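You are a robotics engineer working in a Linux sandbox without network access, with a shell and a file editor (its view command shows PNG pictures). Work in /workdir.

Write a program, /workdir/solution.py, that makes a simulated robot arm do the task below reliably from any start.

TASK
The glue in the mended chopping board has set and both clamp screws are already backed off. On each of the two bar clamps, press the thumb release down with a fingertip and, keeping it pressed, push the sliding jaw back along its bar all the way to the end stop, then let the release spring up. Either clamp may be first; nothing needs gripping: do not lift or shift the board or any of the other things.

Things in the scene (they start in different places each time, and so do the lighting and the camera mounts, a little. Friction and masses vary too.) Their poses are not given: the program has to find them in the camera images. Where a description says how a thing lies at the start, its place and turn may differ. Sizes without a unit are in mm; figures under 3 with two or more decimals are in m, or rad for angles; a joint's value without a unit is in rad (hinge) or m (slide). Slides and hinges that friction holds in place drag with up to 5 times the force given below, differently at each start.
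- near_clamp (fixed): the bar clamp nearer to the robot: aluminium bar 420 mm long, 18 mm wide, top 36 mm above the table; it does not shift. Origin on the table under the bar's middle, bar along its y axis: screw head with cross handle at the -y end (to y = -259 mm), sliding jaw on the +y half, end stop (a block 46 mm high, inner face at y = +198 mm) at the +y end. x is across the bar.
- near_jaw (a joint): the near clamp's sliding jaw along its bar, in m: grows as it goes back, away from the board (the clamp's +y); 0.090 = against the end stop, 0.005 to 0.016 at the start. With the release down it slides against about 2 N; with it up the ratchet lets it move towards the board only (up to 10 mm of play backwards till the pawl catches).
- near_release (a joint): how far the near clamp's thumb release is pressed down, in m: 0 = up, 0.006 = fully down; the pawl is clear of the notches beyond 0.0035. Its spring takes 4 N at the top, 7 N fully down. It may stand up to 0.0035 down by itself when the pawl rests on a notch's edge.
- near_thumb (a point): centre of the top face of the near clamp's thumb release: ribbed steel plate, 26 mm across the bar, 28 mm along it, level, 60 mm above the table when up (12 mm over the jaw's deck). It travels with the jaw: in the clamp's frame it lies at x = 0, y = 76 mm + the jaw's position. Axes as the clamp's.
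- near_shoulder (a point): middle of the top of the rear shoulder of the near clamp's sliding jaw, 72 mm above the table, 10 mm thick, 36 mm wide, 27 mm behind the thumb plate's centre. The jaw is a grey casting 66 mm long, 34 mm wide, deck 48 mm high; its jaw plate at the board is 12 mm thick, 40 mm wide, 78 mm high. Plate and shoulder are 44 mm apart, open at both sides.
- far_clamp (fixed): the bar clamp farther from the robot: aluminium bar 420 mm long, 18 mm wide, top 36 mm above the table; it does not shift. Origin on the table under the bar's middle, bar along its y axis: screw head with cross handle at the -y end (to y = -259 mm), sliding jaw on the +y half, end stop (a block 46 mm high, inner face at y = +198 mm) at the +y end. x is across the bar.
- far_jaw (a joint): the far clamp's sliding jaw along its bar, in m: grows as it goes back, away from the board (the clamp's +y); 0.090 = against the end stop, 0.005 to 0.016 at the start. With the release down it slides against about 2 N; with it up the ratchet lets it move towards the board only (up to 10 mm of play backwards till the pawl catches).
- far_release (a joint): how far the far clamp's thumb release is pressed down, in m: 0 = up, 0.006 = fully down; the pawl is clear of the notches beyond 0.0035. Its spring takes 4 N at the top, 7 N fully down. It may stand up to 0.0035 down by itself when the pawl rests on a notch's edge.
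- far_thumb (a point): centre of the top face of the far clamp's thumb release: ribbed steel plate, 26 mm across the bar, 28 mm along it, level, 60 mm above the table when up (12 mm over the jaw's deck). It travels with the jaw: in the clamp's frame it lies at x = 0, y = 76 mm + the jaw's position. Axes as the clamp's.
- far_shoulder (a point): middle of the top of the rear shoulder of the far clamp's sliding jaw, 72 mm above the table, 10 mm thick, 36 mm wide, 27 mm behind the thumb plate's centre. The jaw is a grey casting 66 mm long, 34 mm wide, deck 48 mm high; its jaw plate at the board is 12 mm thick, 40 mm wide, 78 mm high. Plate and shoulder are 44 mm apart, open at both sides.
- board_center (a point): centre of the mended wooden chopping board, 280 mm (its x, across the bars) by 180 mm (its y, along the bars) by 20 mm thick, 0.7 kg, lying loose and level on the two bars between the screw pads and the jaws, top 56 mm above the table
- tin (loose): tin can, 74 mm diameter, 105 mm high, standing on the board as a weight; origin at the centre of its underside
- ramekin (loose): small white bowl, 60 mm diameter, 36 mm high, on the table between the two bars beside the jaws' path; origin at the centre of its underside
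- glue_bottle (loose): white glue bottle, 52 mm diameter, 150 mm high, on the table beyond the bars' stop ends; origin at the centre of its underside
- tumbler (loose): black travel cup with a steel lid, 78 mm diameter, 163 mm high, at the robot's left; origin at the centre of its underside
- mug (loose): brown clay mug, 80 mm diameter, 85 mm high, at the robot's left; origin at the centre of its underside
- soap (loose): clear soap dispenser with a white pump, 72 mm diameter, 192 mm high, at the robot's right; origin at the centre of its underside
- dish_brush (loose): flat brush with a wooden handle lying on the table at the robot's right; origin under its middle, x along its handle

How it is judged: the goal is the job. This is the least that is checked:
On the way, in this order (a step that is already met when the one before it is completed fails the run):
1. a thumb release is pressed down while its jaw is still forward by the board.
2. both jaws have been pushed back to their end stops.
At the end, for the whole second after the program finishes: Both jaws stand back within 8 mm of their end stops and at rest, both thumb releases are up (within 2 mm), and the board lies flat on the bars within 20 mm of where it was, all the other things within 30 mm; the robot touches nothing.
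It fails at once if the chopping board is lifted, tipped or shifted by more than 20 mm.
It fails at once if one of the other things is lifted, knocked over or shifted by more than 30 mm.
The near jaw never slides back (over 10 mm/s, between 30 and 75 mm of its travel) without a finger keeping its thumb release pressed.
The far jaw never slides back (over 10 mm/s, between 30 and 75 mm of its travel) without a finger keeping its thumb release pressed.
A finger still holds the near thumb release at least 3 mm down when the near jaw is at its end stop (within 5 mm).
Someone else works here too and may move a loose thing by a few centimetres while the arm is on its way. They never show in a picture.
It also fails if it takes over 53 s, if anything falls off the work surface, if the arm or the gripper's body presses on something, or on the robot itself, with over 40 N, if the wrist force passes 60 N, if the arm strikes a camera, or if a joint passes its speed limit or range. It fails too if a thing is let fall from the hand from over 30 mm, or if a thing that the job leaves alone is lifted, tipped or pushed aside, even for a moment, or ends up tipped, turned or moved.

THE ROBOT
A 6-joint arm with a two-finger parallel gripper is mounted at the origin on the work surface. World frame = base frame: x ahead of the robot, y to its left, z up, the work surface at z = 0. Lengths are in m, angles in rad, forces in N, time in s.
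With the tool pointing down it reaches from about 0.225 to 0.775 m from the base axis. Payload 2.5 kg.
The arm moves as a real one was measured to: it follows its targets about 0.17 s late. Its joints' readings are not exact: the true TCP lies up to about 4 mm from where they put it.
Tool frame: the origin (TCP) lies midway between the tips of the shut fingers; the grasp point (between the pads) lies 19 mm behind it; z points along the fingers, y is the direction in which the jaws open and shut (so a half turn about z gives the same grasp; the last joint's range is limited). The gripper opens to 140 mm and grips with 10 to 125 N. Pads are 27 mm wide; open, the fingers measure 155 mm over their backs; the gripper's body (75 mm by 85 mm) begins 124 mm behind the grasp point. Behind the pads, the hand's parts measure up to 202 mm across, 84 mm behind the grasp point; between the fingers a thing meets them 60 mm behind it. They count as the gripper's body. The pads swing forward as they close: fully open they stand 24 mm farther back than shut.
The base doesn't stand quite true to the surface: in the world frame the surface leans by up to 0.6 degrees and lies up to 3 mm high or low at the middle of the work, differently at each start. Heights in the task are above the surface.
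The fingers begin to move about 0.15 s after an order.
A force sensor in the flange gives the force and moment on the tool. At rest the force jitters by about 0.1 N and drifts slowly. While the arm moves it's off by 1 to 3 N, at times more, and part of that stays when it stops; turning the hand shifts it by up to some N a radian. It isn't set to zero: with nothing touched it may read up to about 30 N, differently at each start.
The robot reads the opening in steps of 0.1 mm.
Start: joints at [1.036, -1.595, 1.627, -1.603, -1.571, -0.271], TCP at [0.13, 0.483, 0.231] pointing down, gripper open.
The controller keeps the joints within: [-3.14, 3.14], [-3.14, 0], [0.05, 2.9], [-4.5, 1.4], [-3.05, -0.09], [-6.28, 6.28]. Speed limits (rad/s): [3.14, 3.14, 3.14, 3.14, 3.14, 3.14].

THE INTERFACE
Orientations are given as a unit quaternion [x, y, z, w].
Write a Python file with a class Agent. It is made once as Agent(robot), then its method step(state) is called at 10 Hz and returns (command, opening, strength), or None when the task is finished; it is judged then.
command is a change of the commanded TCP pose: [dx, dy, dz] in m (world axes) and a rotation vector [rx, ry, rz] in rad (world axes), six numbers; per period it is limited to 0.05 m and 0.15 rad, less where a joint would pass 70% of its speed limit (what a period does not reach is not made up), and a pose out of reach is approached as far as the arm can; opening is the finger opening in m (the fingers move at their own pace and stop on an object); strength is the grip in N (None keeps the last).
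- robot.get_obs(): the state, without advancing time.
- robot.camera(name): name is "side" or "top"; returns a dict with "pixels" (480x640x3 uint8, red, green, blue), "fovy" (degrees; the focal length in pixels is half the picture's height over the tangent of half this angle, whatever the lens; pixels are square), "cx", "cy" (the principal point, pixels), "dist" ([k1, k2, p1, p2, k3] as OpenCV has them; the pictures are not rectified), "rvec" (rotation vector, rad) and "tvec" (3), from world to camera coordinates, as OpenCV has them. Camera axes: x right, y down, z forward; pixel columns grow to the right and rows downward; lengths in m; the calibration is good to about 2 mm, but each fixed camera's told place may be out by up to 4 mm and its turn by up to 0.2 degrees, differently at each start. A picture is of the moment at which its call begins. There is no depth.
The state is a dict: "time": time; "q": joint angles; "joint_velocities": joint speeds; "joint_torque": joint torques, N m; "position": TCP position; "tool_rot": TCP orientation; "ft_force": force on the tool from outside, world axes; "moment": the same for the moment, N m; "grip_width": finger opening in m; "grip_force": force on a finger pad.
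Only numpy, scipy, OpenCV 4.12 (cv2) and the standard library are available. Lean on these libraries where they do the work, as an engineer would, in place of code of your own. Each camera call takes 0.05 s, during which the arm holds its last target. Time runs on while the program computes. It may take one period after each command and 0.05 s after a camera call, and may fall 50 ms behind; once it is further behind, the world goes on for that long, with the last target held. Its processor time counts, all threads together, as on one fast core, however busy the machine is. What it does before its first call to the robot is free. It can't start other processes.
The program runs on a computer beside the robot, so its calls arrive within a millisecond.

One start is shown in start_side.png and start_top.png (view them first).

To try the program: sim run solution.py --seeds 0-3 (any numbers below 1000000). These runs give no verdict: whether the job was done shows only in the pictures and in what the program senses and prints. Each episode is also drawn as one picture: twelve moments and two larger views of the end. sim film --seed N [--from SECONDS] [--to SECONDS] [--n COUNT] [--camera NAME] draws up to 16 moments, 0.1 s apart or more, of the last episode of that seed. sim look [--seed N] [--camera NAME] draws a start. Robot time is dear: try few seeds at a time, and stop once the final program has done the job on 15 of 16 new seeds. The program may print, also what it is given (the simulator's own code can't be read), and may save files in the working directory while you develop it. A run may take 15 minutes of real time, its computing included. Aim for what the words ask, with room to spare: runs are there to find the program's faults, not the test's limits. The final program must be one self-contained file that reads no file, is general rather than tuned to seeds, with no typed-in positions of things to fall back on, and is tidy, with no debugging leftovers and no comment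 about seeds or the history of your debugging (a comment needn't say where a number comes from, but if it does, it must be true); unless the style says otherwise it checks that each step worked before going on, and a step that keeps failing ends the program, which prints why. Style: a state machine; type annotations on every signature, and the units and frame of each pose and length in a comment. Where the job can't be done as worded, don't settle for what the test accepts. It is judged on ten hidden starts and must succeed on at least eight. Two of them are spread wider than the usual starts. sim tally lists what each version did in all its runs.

View /workdir/start_side.png

View /workdir/start_top.png

```bash
cd /workdir; ls -la; sim --help; sim run --help; sim look --help; sim film --help; nproc; python3 -V
```

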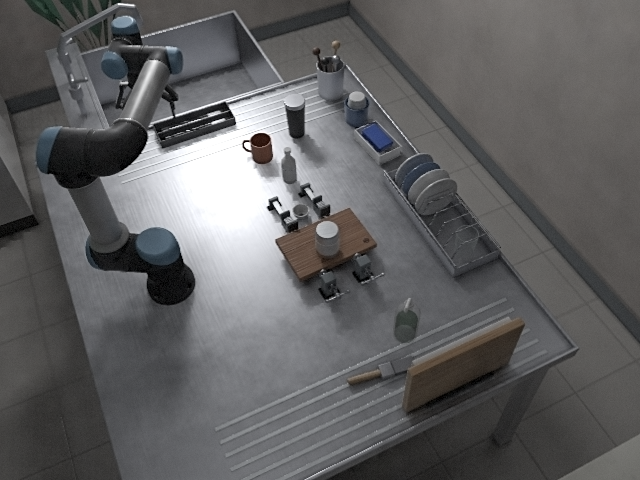

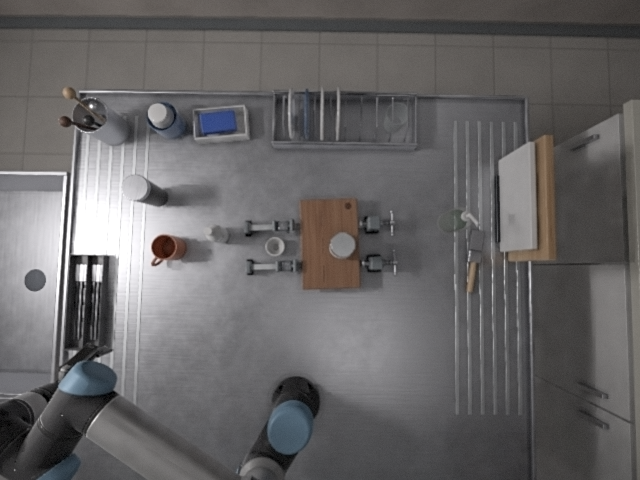

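```text
total 788
drwxr-xr-x  3 agent agent   4096 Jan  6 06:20 .
drwxr-xr-x 23 root  root    4096 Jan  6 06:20 ..
drwxr-xr-x  2 agent agent   4096 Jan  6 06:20 pics
-rw-r--r--  1 agent agent 418964 Jan  1  1970 start_side.png
-rw-r--r--  1 agent agent 370723 Jan  1  1970 start_top.png
usage: sim [-h] {run,look,film,tally} ...

positional arguments:
  {run,look,film,tally}

options:
  -h, --help            show this help message and exit
usage: sim run [-h] [--seeds SEEDS] [--film] program

positional arguments:
  program

options:
  -h, --help     show this help message and exit
  --seeds SEEDS
  --film
usage: sim look [-h] [--seed SEED] [--camera CAMERA]

options:
  -h, --help       show this help message and exit
  --seed SEED
  --camera CAMERA
usage: sim film [-h] [--seed SEED] [--from START] [--to STOP] [--n N]
                [--camera CAMERA]

options:
  -h, --help       show this help message and exit
  --seed SEED
  --from START
  --to STOP
  --n N
  --camera CAMERA
4
Python 3.13.15
```

```bash
cd /workdir; mkdir -p data; cat > cap.py <<'E'
import numpy as np, pickle, time, os
class Agent:
    def __init__(s, robot): s.r=robot
    def step(s, st):
        d={'st':st}
        for n in('top','side'):
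            d[n]=[s.r.camera(n) for _ in range(3)]
        k=len(os.listdir('/workdir/data'))
        pickle.dump(d,open(f'/workdir/data/c{k:02d}.pkl','wb'))
        print(k,st,{n:{a:b for a,b in d[n][0].items() if a!='pixels'} for n in('top','side')})
        return None
E
time sim run cap.py --seeds 0-1; ls data pics; sim look --seed 2 --camera top; sim tally
```

```text
seed 0: ran (1.6 s)
  peaks (forces smoothed over 0.04 s; joint_speed as a share of its limit): {'wrist_N': 0.02, 'joint_speed': 0.0}
  printed:
    1 {'time': 0.0, 'q': array([ 1.035696, -1.5945  ,  1.6272  , -1.6035  , -1.5708  , -0.271308]), 'joint_velocities': array([ 3.99574959e-04, -1.84735195e-04, -1.34892908e-03,  1.15436972e-04,
           -1.08155881e-03, -5.34584972e-05]), 'joint_torque': array([ 3.59476058e-02, -2.28581405e+01, -2.36887347e+01, -2.67190441e+00,
           -2.24643392e-02,  1.61610933e-02]), 'position': array([0.13037342, 0.48271236, 0.23119886]), 'tool_rot': array([7.93959559e-01, 6.07970574e-01, 2.38906301e-06, 1.01911521e-06]), 'ft_force': array([ 3.23529288,  5.62669748, -9.38698347]), 'moment': array([ 0.14618293, -0.18800033, -0.06101569]), 'grip_force': 0.0, 'grip_width': 0.14003000000000002} {'top': {'fovy': 64.30632619741188, 'cx': 322.94901780892013, 'cy': 240.8607964761572, 'dist': array([-0.01163811,  0.        ,  0.        ,  0.        ,  0.        ]), 'rvec': array([ 2.15561829, -2.16882626,  0.11806277]), 'tvec': array([-0.08207466,  0.527545  ,  1.15603066])}, 'side': {'fovy': 40.54115689548101, 'cx': 327.7931976758112, 'cy': 228.4334466518734, 'dist': array([-0.02039637,  0.        ,  0.        ,  0.        ,  0.        ]), 'rvec': array([ 2.39954715, -0.52681196,  0.19506002]), 'tvec': array([-0.50941271,  0.15657163,  2.04871843])}}
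seed 1: ran (1.6 s)
  peaks (forces smoothed over 0.04 s; joint_speed as a share of its limit): {'wrist_N': 0.04, 'joint_speed': 0.0}
  printed:
    0 {'time': 0.0, 'q': array([ 1.035696, -1.5945  ,  1.6272  , -1.6035  , -1.5708  , -0.271296]), 'joint_velocities': array([-1.77610131e-04, -1.06309778e-04, -1.25309114e-03,  1.03741978e-03,
            3.62023647e-05,  1.01682972e-03]), 'joint_torque': array([-1.97796565e-01, -2.25055770e+01, -2.36933863e+01, -2.68401748e+00,
            1.44354675e-02,  3.72722063e-02]), 'position': array([0.13037342, 0.48271236, 0.23119886]), 'tool_rot': array([7.93963206e-01, 6.07965811e-01, 2.38906912e-06, 1.01910088e-06]), 'ft_force': array([ 0.67448199, -5.78585158, -2.43194005]), 'moment': array([-0.05191304,  0.02604599, -0.05583246]), 'grip_force': 0.0, 'grip_width': 0.14003000000000002} {'top': {'fovy': 64.30632619741188, 'cx': 322.94901780892013, 'cy': 240.8607964761572, 'dist': array([-0.01163811,  0.        ,  0.        ,  0.        ,  0.        ]), 'rvec': array([ 2.14115522, -2.18485291,  0.12260418]), 'tvec': array([-0.06206843,  0.5269269 ,  1.17656654])}, 'side': {'fovy': 40.54115689548101, 'cx': 327.7931976758112, 'cy': 228.4334466518734, 'dist': array([-0.02039637,  0.        ,  0.        ,  0.        ,  0.        ]), 'rvec': array([ 2.40149165, -0.57600558,  0.1702025 ]), 'tvec': array([-0.49685653,  0.18206358,  2.05310603])}}
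2 run
data:
c00.pkl
c01.pkl

pics:
picture: /workdir/pics/look_1.png
version 1, cap.py: 2 runs, on seeds 0-1; peak wrist force 0 N, highest fall 0 mm, largest shift of a thing to be left alone 0 mm
The program as it stands hasn't run.

real	0m4.708s
user	0m0.023s
sys	0m0.007s
```

```bash
cd /workdir; cat > v.py <<'E'
import pickle,cv2,numpy as np,sys
def rect(c,z,x0=.3,x1=.75,y0=-.35,y1=.35,s=.0005):
    f=240/np.tan(np.radians(c['fovy'])/2);K=np.array([[f,0,c['cx']],[0,f,c['cy']],[0,0,1]])
    X,Y=np.meshgrid(np.arange(x1,x0,-s),np.arange(y1,y0,-s),indexing='ij')
    P=np.stack([X,Y,X*0+z],-1).reshape(-1,3)
    uv=cv2.projectPoints(P,c['rvec'],c['tvec'],K,c['dist'])[0].reshape(*X.shape,2).astype('f4')
    return cv2.remap(c['pixels'],uv[...,0],uv[...,1],cv2.INTER_CUBIC)[...,::-1]
if __name__=='__main__':
    d=pickle.load(open('data/c01.pkl','rb'))
    for n in('top','side'):
        c=d[n][0];R=cv2.Rodrigues(c['rvec'])[0];print(-R.T@c['tvec'], np.std(c['pixels'].astype(float)-d[n][1]['pixels']))
    cv2.imwrite('a.png',cv2.resize(d['top'][0]['pixels'][170:310,200:420,::-1],None,fx=6,fy=6,interpolation=cv2.INTER_CUBIC))
    cv2.imwrite('b.png',cv2.resize(d['side'][0]['pixels'][150:320,240:410,::-1],None,fx=6,fy=6,interpolation=cv2.INTER_CUBIC))
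E
python3 v.py
```

View /workdir/a.png

View /workdir/b.png

```text
[ 0.39433926 -0.08851915  1.20752133] 2.2305291505694083
[-0.04281319 -1.29285534  1.67569546] 2.4536682925094517
```

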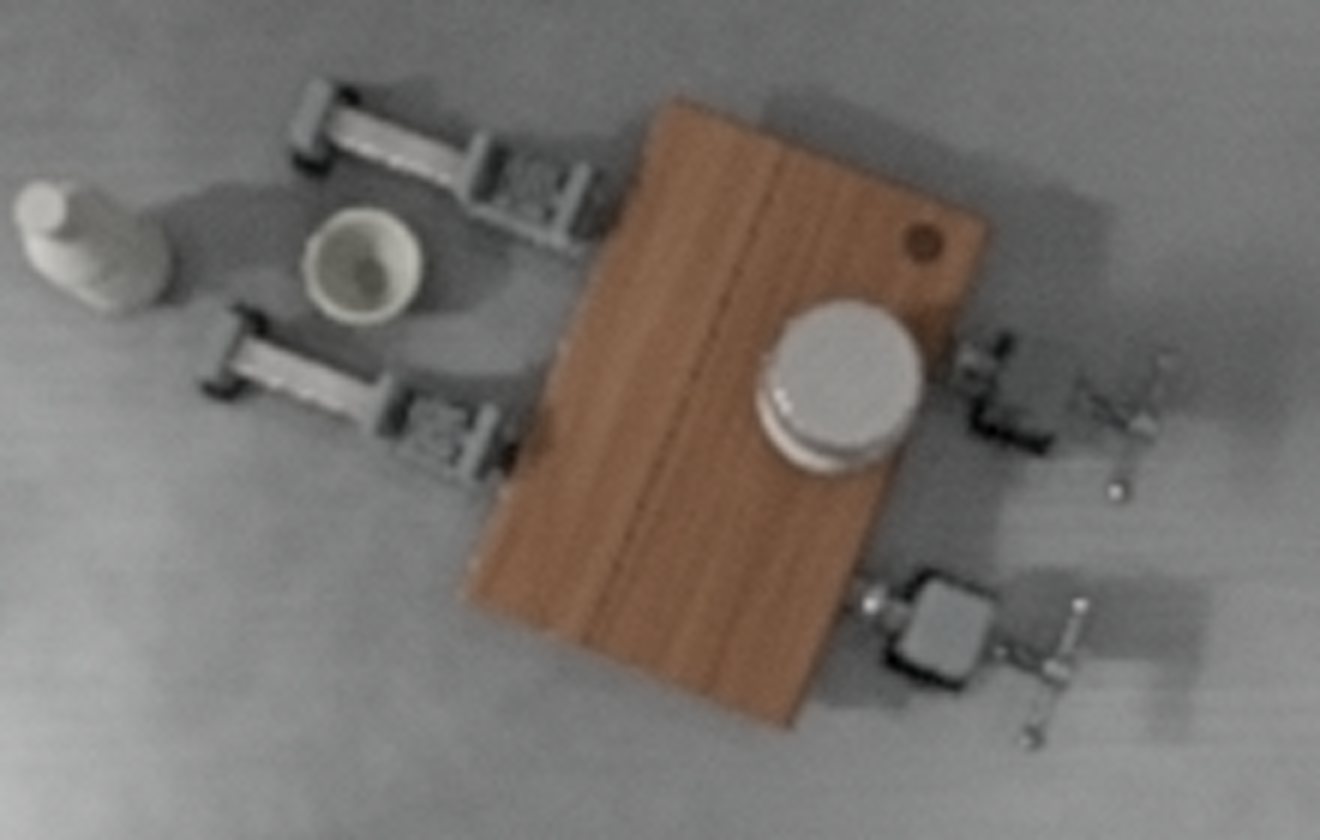

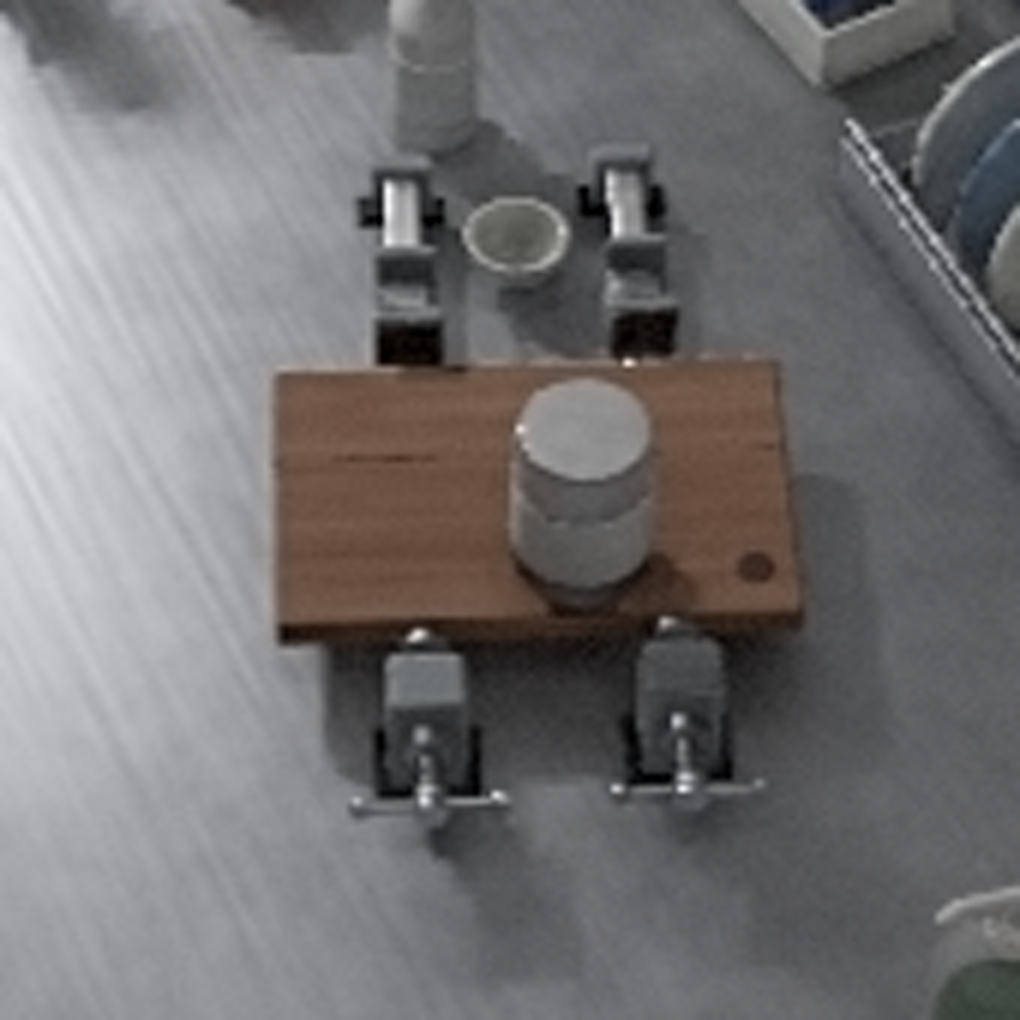

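```bash
cd /workdir; sed -i "s/k=len(os.listdir('\/workdir\/data'))/k=int(abs(st['ft_force'][0])*1e6)/; s/print(k,st.*/print(k)/" cap.py; sim run cap.py --seeds 2-13 | grep -v -e peaks -e printed; cat > m.py <<'E'
from v import *
import glob
fs=sorted(glob.glob('data/*.pkl'))
for n in ('top','side'):
    ims=[rect(pickle.load(open(f,'rb'))[n][0],.056,.25,.8,-.4,.45,.002) for f in fs]
    while len(ims)%4: ims.append(ims[0]*0)
    cv2.imwrite(n+'.png',np.vstack([np.hstack(ims[i:i+4]) for i in range(0,len(ims),4)]))
print(fs)
E
python3 m.py
```

View /workdir/top.png

```text
seed 2: ran (1.6 s)
    247183
seed 3: ran (1.6 s)
    2784058
seed 4: ran (1.6 s)
    7251304
seed 5: ran (1.6 s)
    1041498
seed 6: ran (1.6 s)
    2692880
seed 7: ran (1.6 s)
    1650131
seed 8: ran (1.6 s)
    257290
seed 9: ran (1.6 s)
    2888409
seed 10: ran (1.6 s)
    2178756
seed 11: ran (1.6 s)
    4525508
seed 12: ran (1.6 s)
    2950641
seed 13: ran (1.6 s)
    1925319
12 run
['data/c00.pkl', 'data/c01.pkl', 'data/c1041498.pkl', 'data/c1650131.pkl', 'data/c1925319.pkl', 'data/c2178756.pkl', 'data/c247183.pkl', 'data/c257290.pkl', 'data/c2692880.pkl', 'data/c2784058.pkl', 'data/c2888409.pkl', 'data/c2950641.pkl', 'data/c4525508.pkl', 'data/c7251304.pkl']
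```

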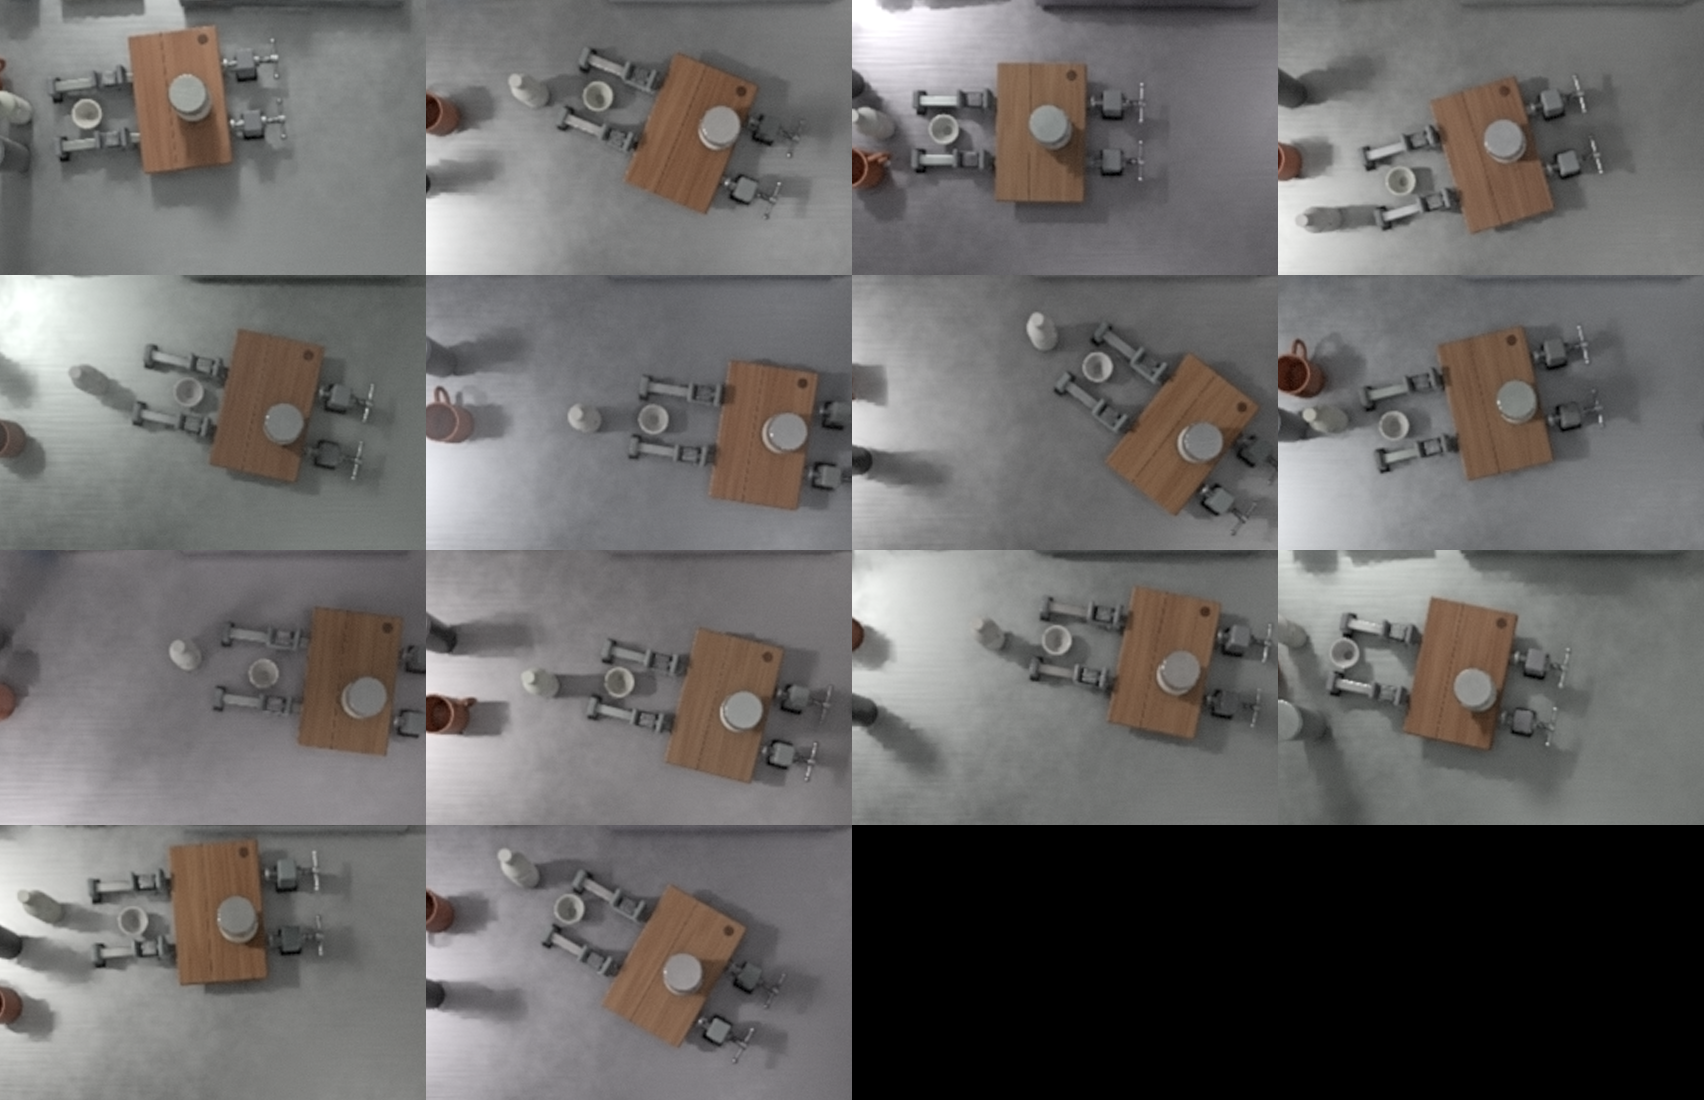

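```bash
cd /workdir; cat > b.py <<'E'
import pickle,cv2,numpy as np,glob
def K(c):
    f=240/np.tan(np.radians(c['fovy'])/2);return np.array([[f,0,c['cx']],[0,f,c['cy']],[0,0,1]])
def back(c,uv,z):
    n=cv2.undistortPoints(np.asarray(uv,'f8').reshape(-1,1,2),K(c),c['dist']).reshape(-1,2)
    R=cv2.Rodrigues(c['rvec'])[0];o=-R.T@c['tvec'];d=np.c_[n,np.ones(len(n))]@R
    return o+d*((z-o[2])/d[:,2:])
def board(c):
    im=c['pixels'].astype('f4');r=(im[...,0]-im[...,2])/(im[...,0]+im[...,2]+10)
    n,l,s,_=cv2.connectedComponentsWithStats((r>.15).astype('u1'))
    out=[]
    for i in range(1,n):
        if s[i,4]<1500: continue
        v,u=np.nonzero(l==i);P=back(c,np.c_[u,v],.056)
        (x,y),(w,h),a=cv2.minAreaRect((P[:,:2]*1000).astype('f4'))
        if w<h:w,h,a=h,w,a+90
        out.append((abs(w-280)+abs(h-180),x/1e3,y/1e3,np.radians((a+90)%180-90),w,h))
    return min(out)
def view(c,x,y,a,z,xr=(-.11,.11),yr=(-.23,.29),s=.0006,im=None):
    X,Y=np.meshgrid(np.arange(xr[1],xr[0],-s),np.arange(yr[1],yr[0],-s),indexing='ij')
    P=np.stack([x+X*np.cos(a)-Y*np.sin(a),y+X*np.sin(a)+Y*np.cos(a),X*0+z],-1).reshape(-1,3)
    uv=cv2.projectPoints(P,c['rvec'],c['tvec'],K(c),c['dist'])[0].reshape(*X.shape,2).astype('f4')
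    return cv2.remap(c['pixels'] if im is None else im,uv[...,0],uv[...,1],cv2.INTER_CUBIC)[...,::-1]
if __name__=='__main__':
  ims=[]
  for f in sorted(glob.glob('data/*.pkl')):
    d=pickle.load(open(f,'rb'));c=d['top'][0];b=board(c);print(np.round(b,3))
    im=np.mean([k['pixels'] for k in d['top']],0).astype('u1')
    ims.append(cv2.convertScaleAbs(view(c,*b[1:4],.056,im=im),alpha=1.5))
  cv2.imwrite('a.png',np.vstack([np.hstack(ims[i:i+2]) for i in range(0,8,2)]))
  cv2.imwrite('b.png',np.vstack([np.hstack(ims[i:i+2]) for i in range(8,14,2)]))
E
python3 b.py
```

View /workdir/a.png

View /workdir/b.png

```text
[8.66100e+00 5.99000e-01 9.10000e-02 1.27000e-01 2.74982e+02 1.83643e+02]
[ 8.87900e+00  5.35000e-01 -7.80000e-02 -3.94000e-01  2.78214e+02
  1.87093e+02]
[ 8.02600e+00  5.34000e-01  7.50000e-02 -2.80000e-02  2.75763e+02
  1.83789e+02]
[8.29200e+00 4.89000e-01 2.30000e-02 2.96000e-01 2.76668e+02 1.84960e+02]
[ 1.03030e+01  5.39000e-01 -8.40000e-02 -2.25000e-01  2.74232e+02
  1.75465e+02]
[ 6.85400e+00  4.81000e-01 -2.24000e-01 -1.67000e-01  2.74735e+02
  1.81589e+02]
[ 5.47300e+00  4.83000e-01 -2.11000e-01 -6.44000e-01  2.79484e+02
  1.84957e+02]
[1.15050e+01 5.43000e-01 1.80000e-02 2.22000e-01 2.73450e+02 1.84955e+02]
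[ 6.99200e+00  5.38000e-01 -2.50000e-01 -1.22000e-01  2.74344e+02
  1.81337e+02]
[ 8.88300e+00  4.90000e-01 -1.47000e-01 -2.46000e-01  2.75269e+02
  1.84152e+02]
[ 9.32700e+00  5.75000e-01 -1.73000e-01 -1.93000e-01  2.77283e+02
  1.86609e+02]
[ 7.58900e+00  5.52000e-01  8.60000e-02 -2.07000e-01  2.77270e+02
  1.84859e+02]
[6.71400e+00 6.24000e-01 1.50000e-02 7.60000e-02 2.80734e+02 1.85980e+02]
[ 8.67200e+00  5.20000e-01 -4.50000e-02 -5.18000e-01  2.76360e+02
  1.85032e+02]
```

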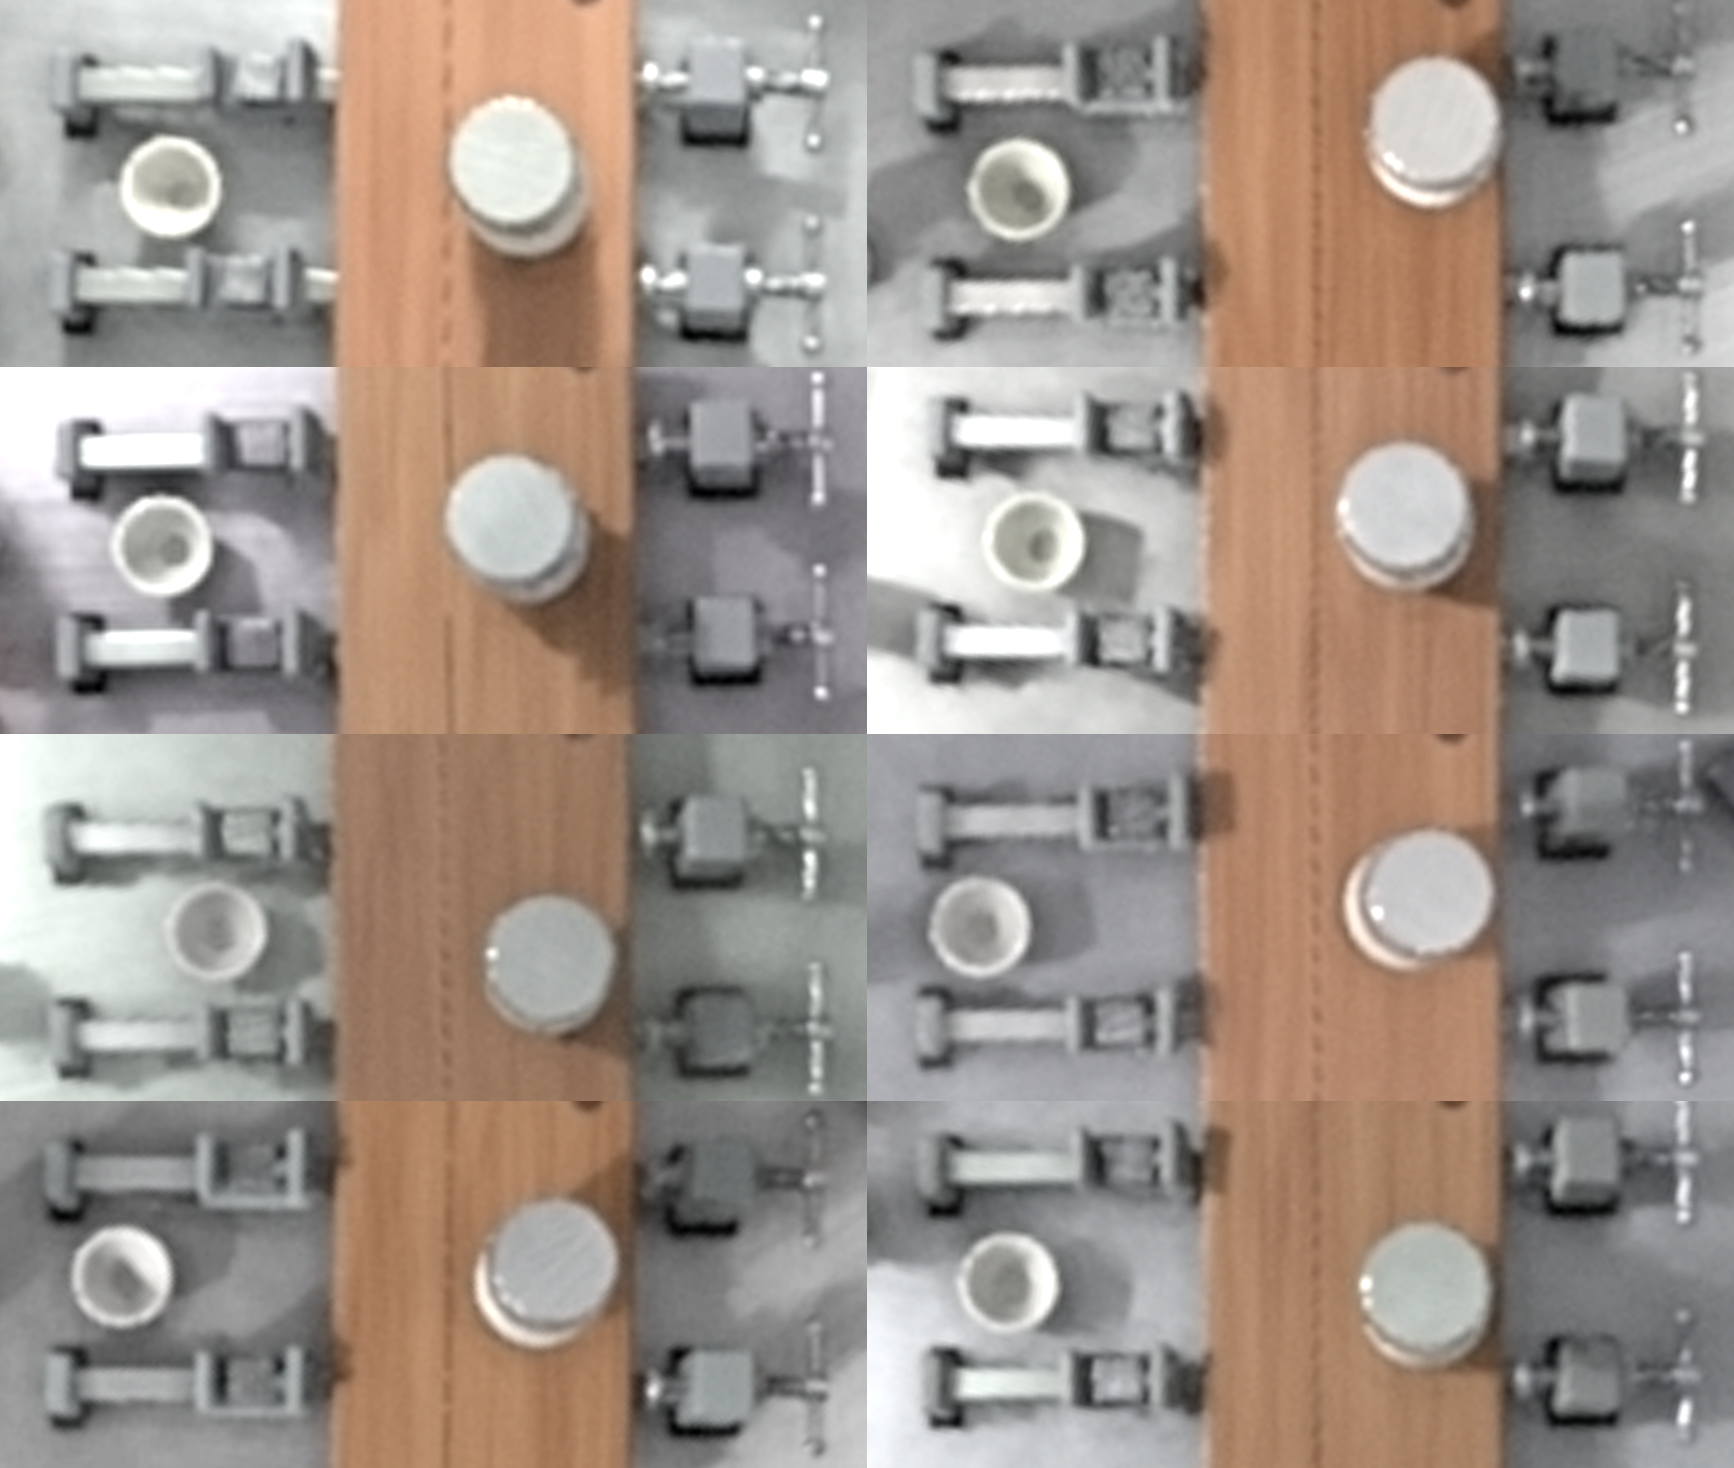

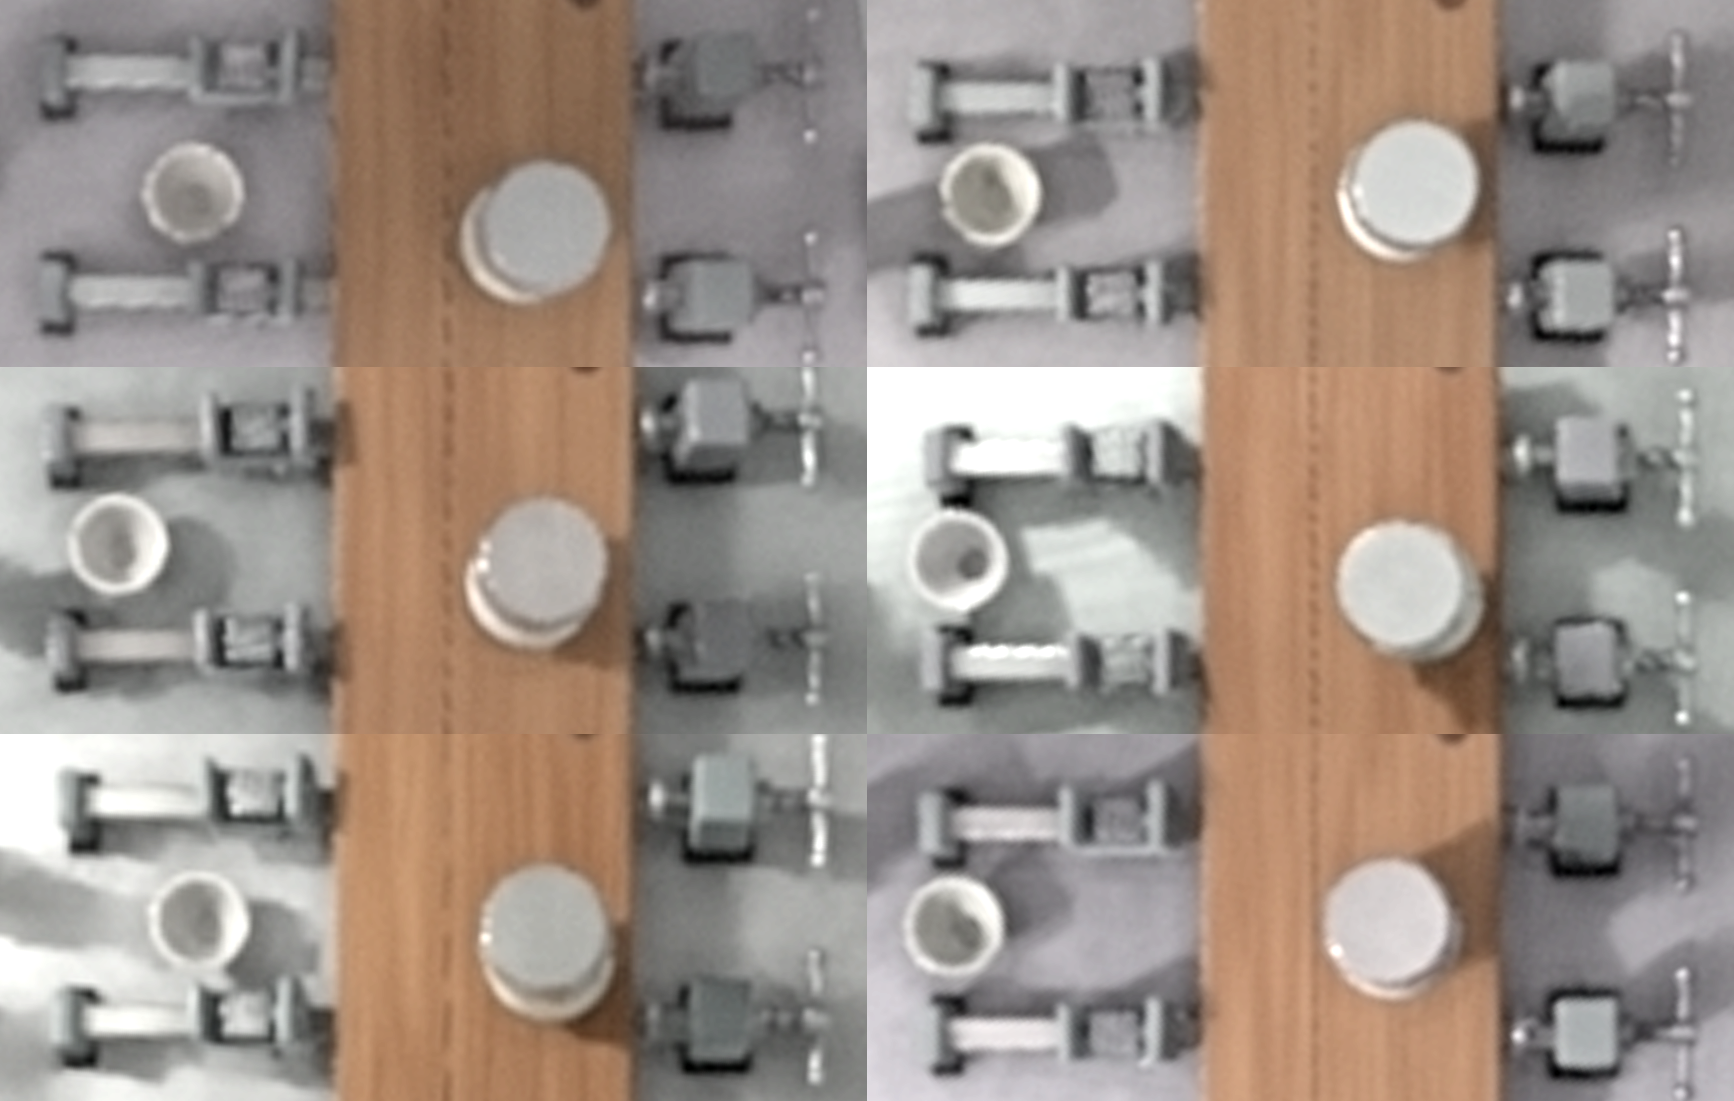

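```bash
cd /workdir; cat > e.py <<'E'
from b import *
import time
from scipy import ndimage as ni
HX,HY=140,300
def plane(c,img,x,y,a,z):
    R=cv2.Rodrigues(c['rvec'])[0];ex=np.array([np.cos(a),np.sin(a),0]);ey=np.array([-np.sin(a),np.cos(a),0])
    o=np.array([x,y,z/1e3])-(HX*ex+HY*ey)/1e3
    H=K(c)@np.c_[R@ey/1e3,R@ex/1e3,R@o+c['tvec']]
    return cv2.warpPerspective(img,H,(2*HY+1,2*HX+1),flags=cv2.INTER_CUBIC|cv2.WARP_INVERSE_MAP)
# axis (0: edge at x=const running along y), pos, from, to, z, sign
def face(hw,y0,y1,z,s=(0,0,0,0)):
    return [(0,-hw,y0,y1,z,s[0]),(0,hw,y0,y1,z,-s[1]),(1,y0,-hw,hw,z,s[2]),(1,y1,-hw,hw,z,-s[3])]
FIX=[(0,-9,128,192,36,1),(0,9,128,192,36,-1),(1,198,-9,9,42,-1),(1,210,-16,16,46,0)]
JAW=face(18,98,108,72,(0,0,1,0))+face(20,42,54,78,(0,0,1,1))+face(13,62,90,60,(1,1,1,1))
def score(c,img,x,y,a,edges,xs,ys,cache):
    S=0
    for ax,p,lo,hi,z,sg in edges:
        if (z,ax) not in cache: cache[z,ax]=cv2.Sobel(plane(c,img,x,y,a,z),cv2.CV_32F,ax,1-ax,ksize=3,scale=1/8)
        n=hi-lo+1;m=(lo+hi)//2
        g=cv2.blur(cache[z,ax],(n,1) if ax==0 else (1,n))
        dx,dy=(p,m) if ax==0 else (m,p)
        g=g[HX+xs[0]+dx:HX+xs[1]+dx+1,HY+ys[0]+dy:HY+ys[1]+dy+1]
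        S=S+np.tanh((g*sg if sg else abs(g))/.06)*np.sqrt(n)
    return S
def fit(d):
    c=d['top'][0];_,x,y,a,_,_=board(c)
    im=np.mean([k['pixels'] for k in d['top']],(0,3)).astype('f4')
    img=np.log(cv2.undistort(im,K(c),c['dist'])+10)
    res=[[],[]]
    for da in np.radians(np.arange(-5,5.1,.5)):
        ca={}
        F=score(c,img,x,y,a+da,FIX,(-100,100),(28,62),ca);J=score(c,img,x,y,a+da,JAW,(-100,100),(28,82),ca)
        T=np.stack([F+J[:,j:j+35] for j in range(3,19)],-1)
        for k,(lo,hi) in enumerate(((0,75),(125,201))):
            i=np.unravel_index(T[lo:hi].argmax(),T[lo:hi].shape)
            res[k].append((T[lo:hi].max(),np.degrees(da),i[0]+lo-100,i[1]+28,i[2]+3))
    return (x,y,a),[max(r) for r in res]
if __name__=='__main__':
  acc={z:[] for z in(0,.046,.072)}
  for f in sorted(glob.glob('data/*.pkl')):
    d=pickle.load(open(f,'rb'));t=time.process_time();b,r=fit(d);print(np.round(r,1).tolist(),round(time.process_time()-t,2))
    for s,da,x,y,j in r:
        a=b[2]+np.radians(da);o=np.array(b[:2])+np.array([[np.cos(a),-np.sin(a)],[np.sin(a),np.cos(a)]])@[x/1e3,y/1e3]
        for z in acc: acc[z].append(view(d['top'][0],*o,a,z,(-.05,.05),(-.28,.24),1/3000))
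  cv2.imwrite('a.png',np.vstack([np.mean(v,0)*1.5 for v in acc.values()]))
E
python3 e.py
```

View /workdir/a.png

```text
[[57.5, 0.5, -56.0, 51.0, 18.0], [51.4, -1.0, 61.0, 50.0, 11.0]] 0.66
[[56.7, 0.5, -65.0, 40.0, 18.0], [57.6, 1.5, 69.0, 42.0, 18.0]] 0.54
[[64.3, 1.0, -52.0, 48.0, 15.0], [60.8, 0.0, 63.0, 49.0, 9.0]] 0.56
[[61.8, -1.5, -58.0, 49.0, 10.0], [55.8, -2.5, 66.0, 40.0, 18.0]] 0.55
[[53.3, 0.5, -69.0, 45.0, 18.0], [54.9, -0.5, 48.0, 54.0, 13.0]] 0.56
[[54.6, 0.5, -62.0, 45.0, 18.0], [51.9, -0.5, 58.0, 38.0, 18.0]] 0.59
[[57.0, -0.5, -60.0, 45.0, 18.0], [57.1, -1.5, 66.0, 47.0, 18.0]] 0.58
[[62.6, 0.5, -56.0, 47.0, 17.0], [52.4, -2.0, 67.0, 44.0, 16.0]] 0.57
[[45.1, 0.0, -63.0, 52.0, 18.0], [45.7, 0.0, 70.0, 53.0, 17.0]] 0.57
[[58.7, 0.0, -66.0, 50.0, 18.0], [51.0, -0.5, 53.0, 51.0, 18.0]] 0.55
[[61.4, 0.0, -55.0, 47.0, 18.0], [52.5, 0.0, 72.0, 44.0, 18.0]] 0.55
[[56.5, -1.0, -69.0, 40.0, 18.0], [56.6, -2.0, 51.0, 50.0, 15.0]] 0.53
[[53.3, -1.0, -63.0, 48.0, 18.0], [53.5, -0.5, 71.0, 45.0, 18.0]] 0.55
[[58.5, 2.0, -63.0, 50.0, 18.0], [56.1, 0.0, 59.0, 46.0, 18.0]] 0.55
[ WARN:0@13.029] global loadsave.cpp:1063 imwrite_ Unsupported depth image for selected encoder is fallbacked to CV_8U.
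```

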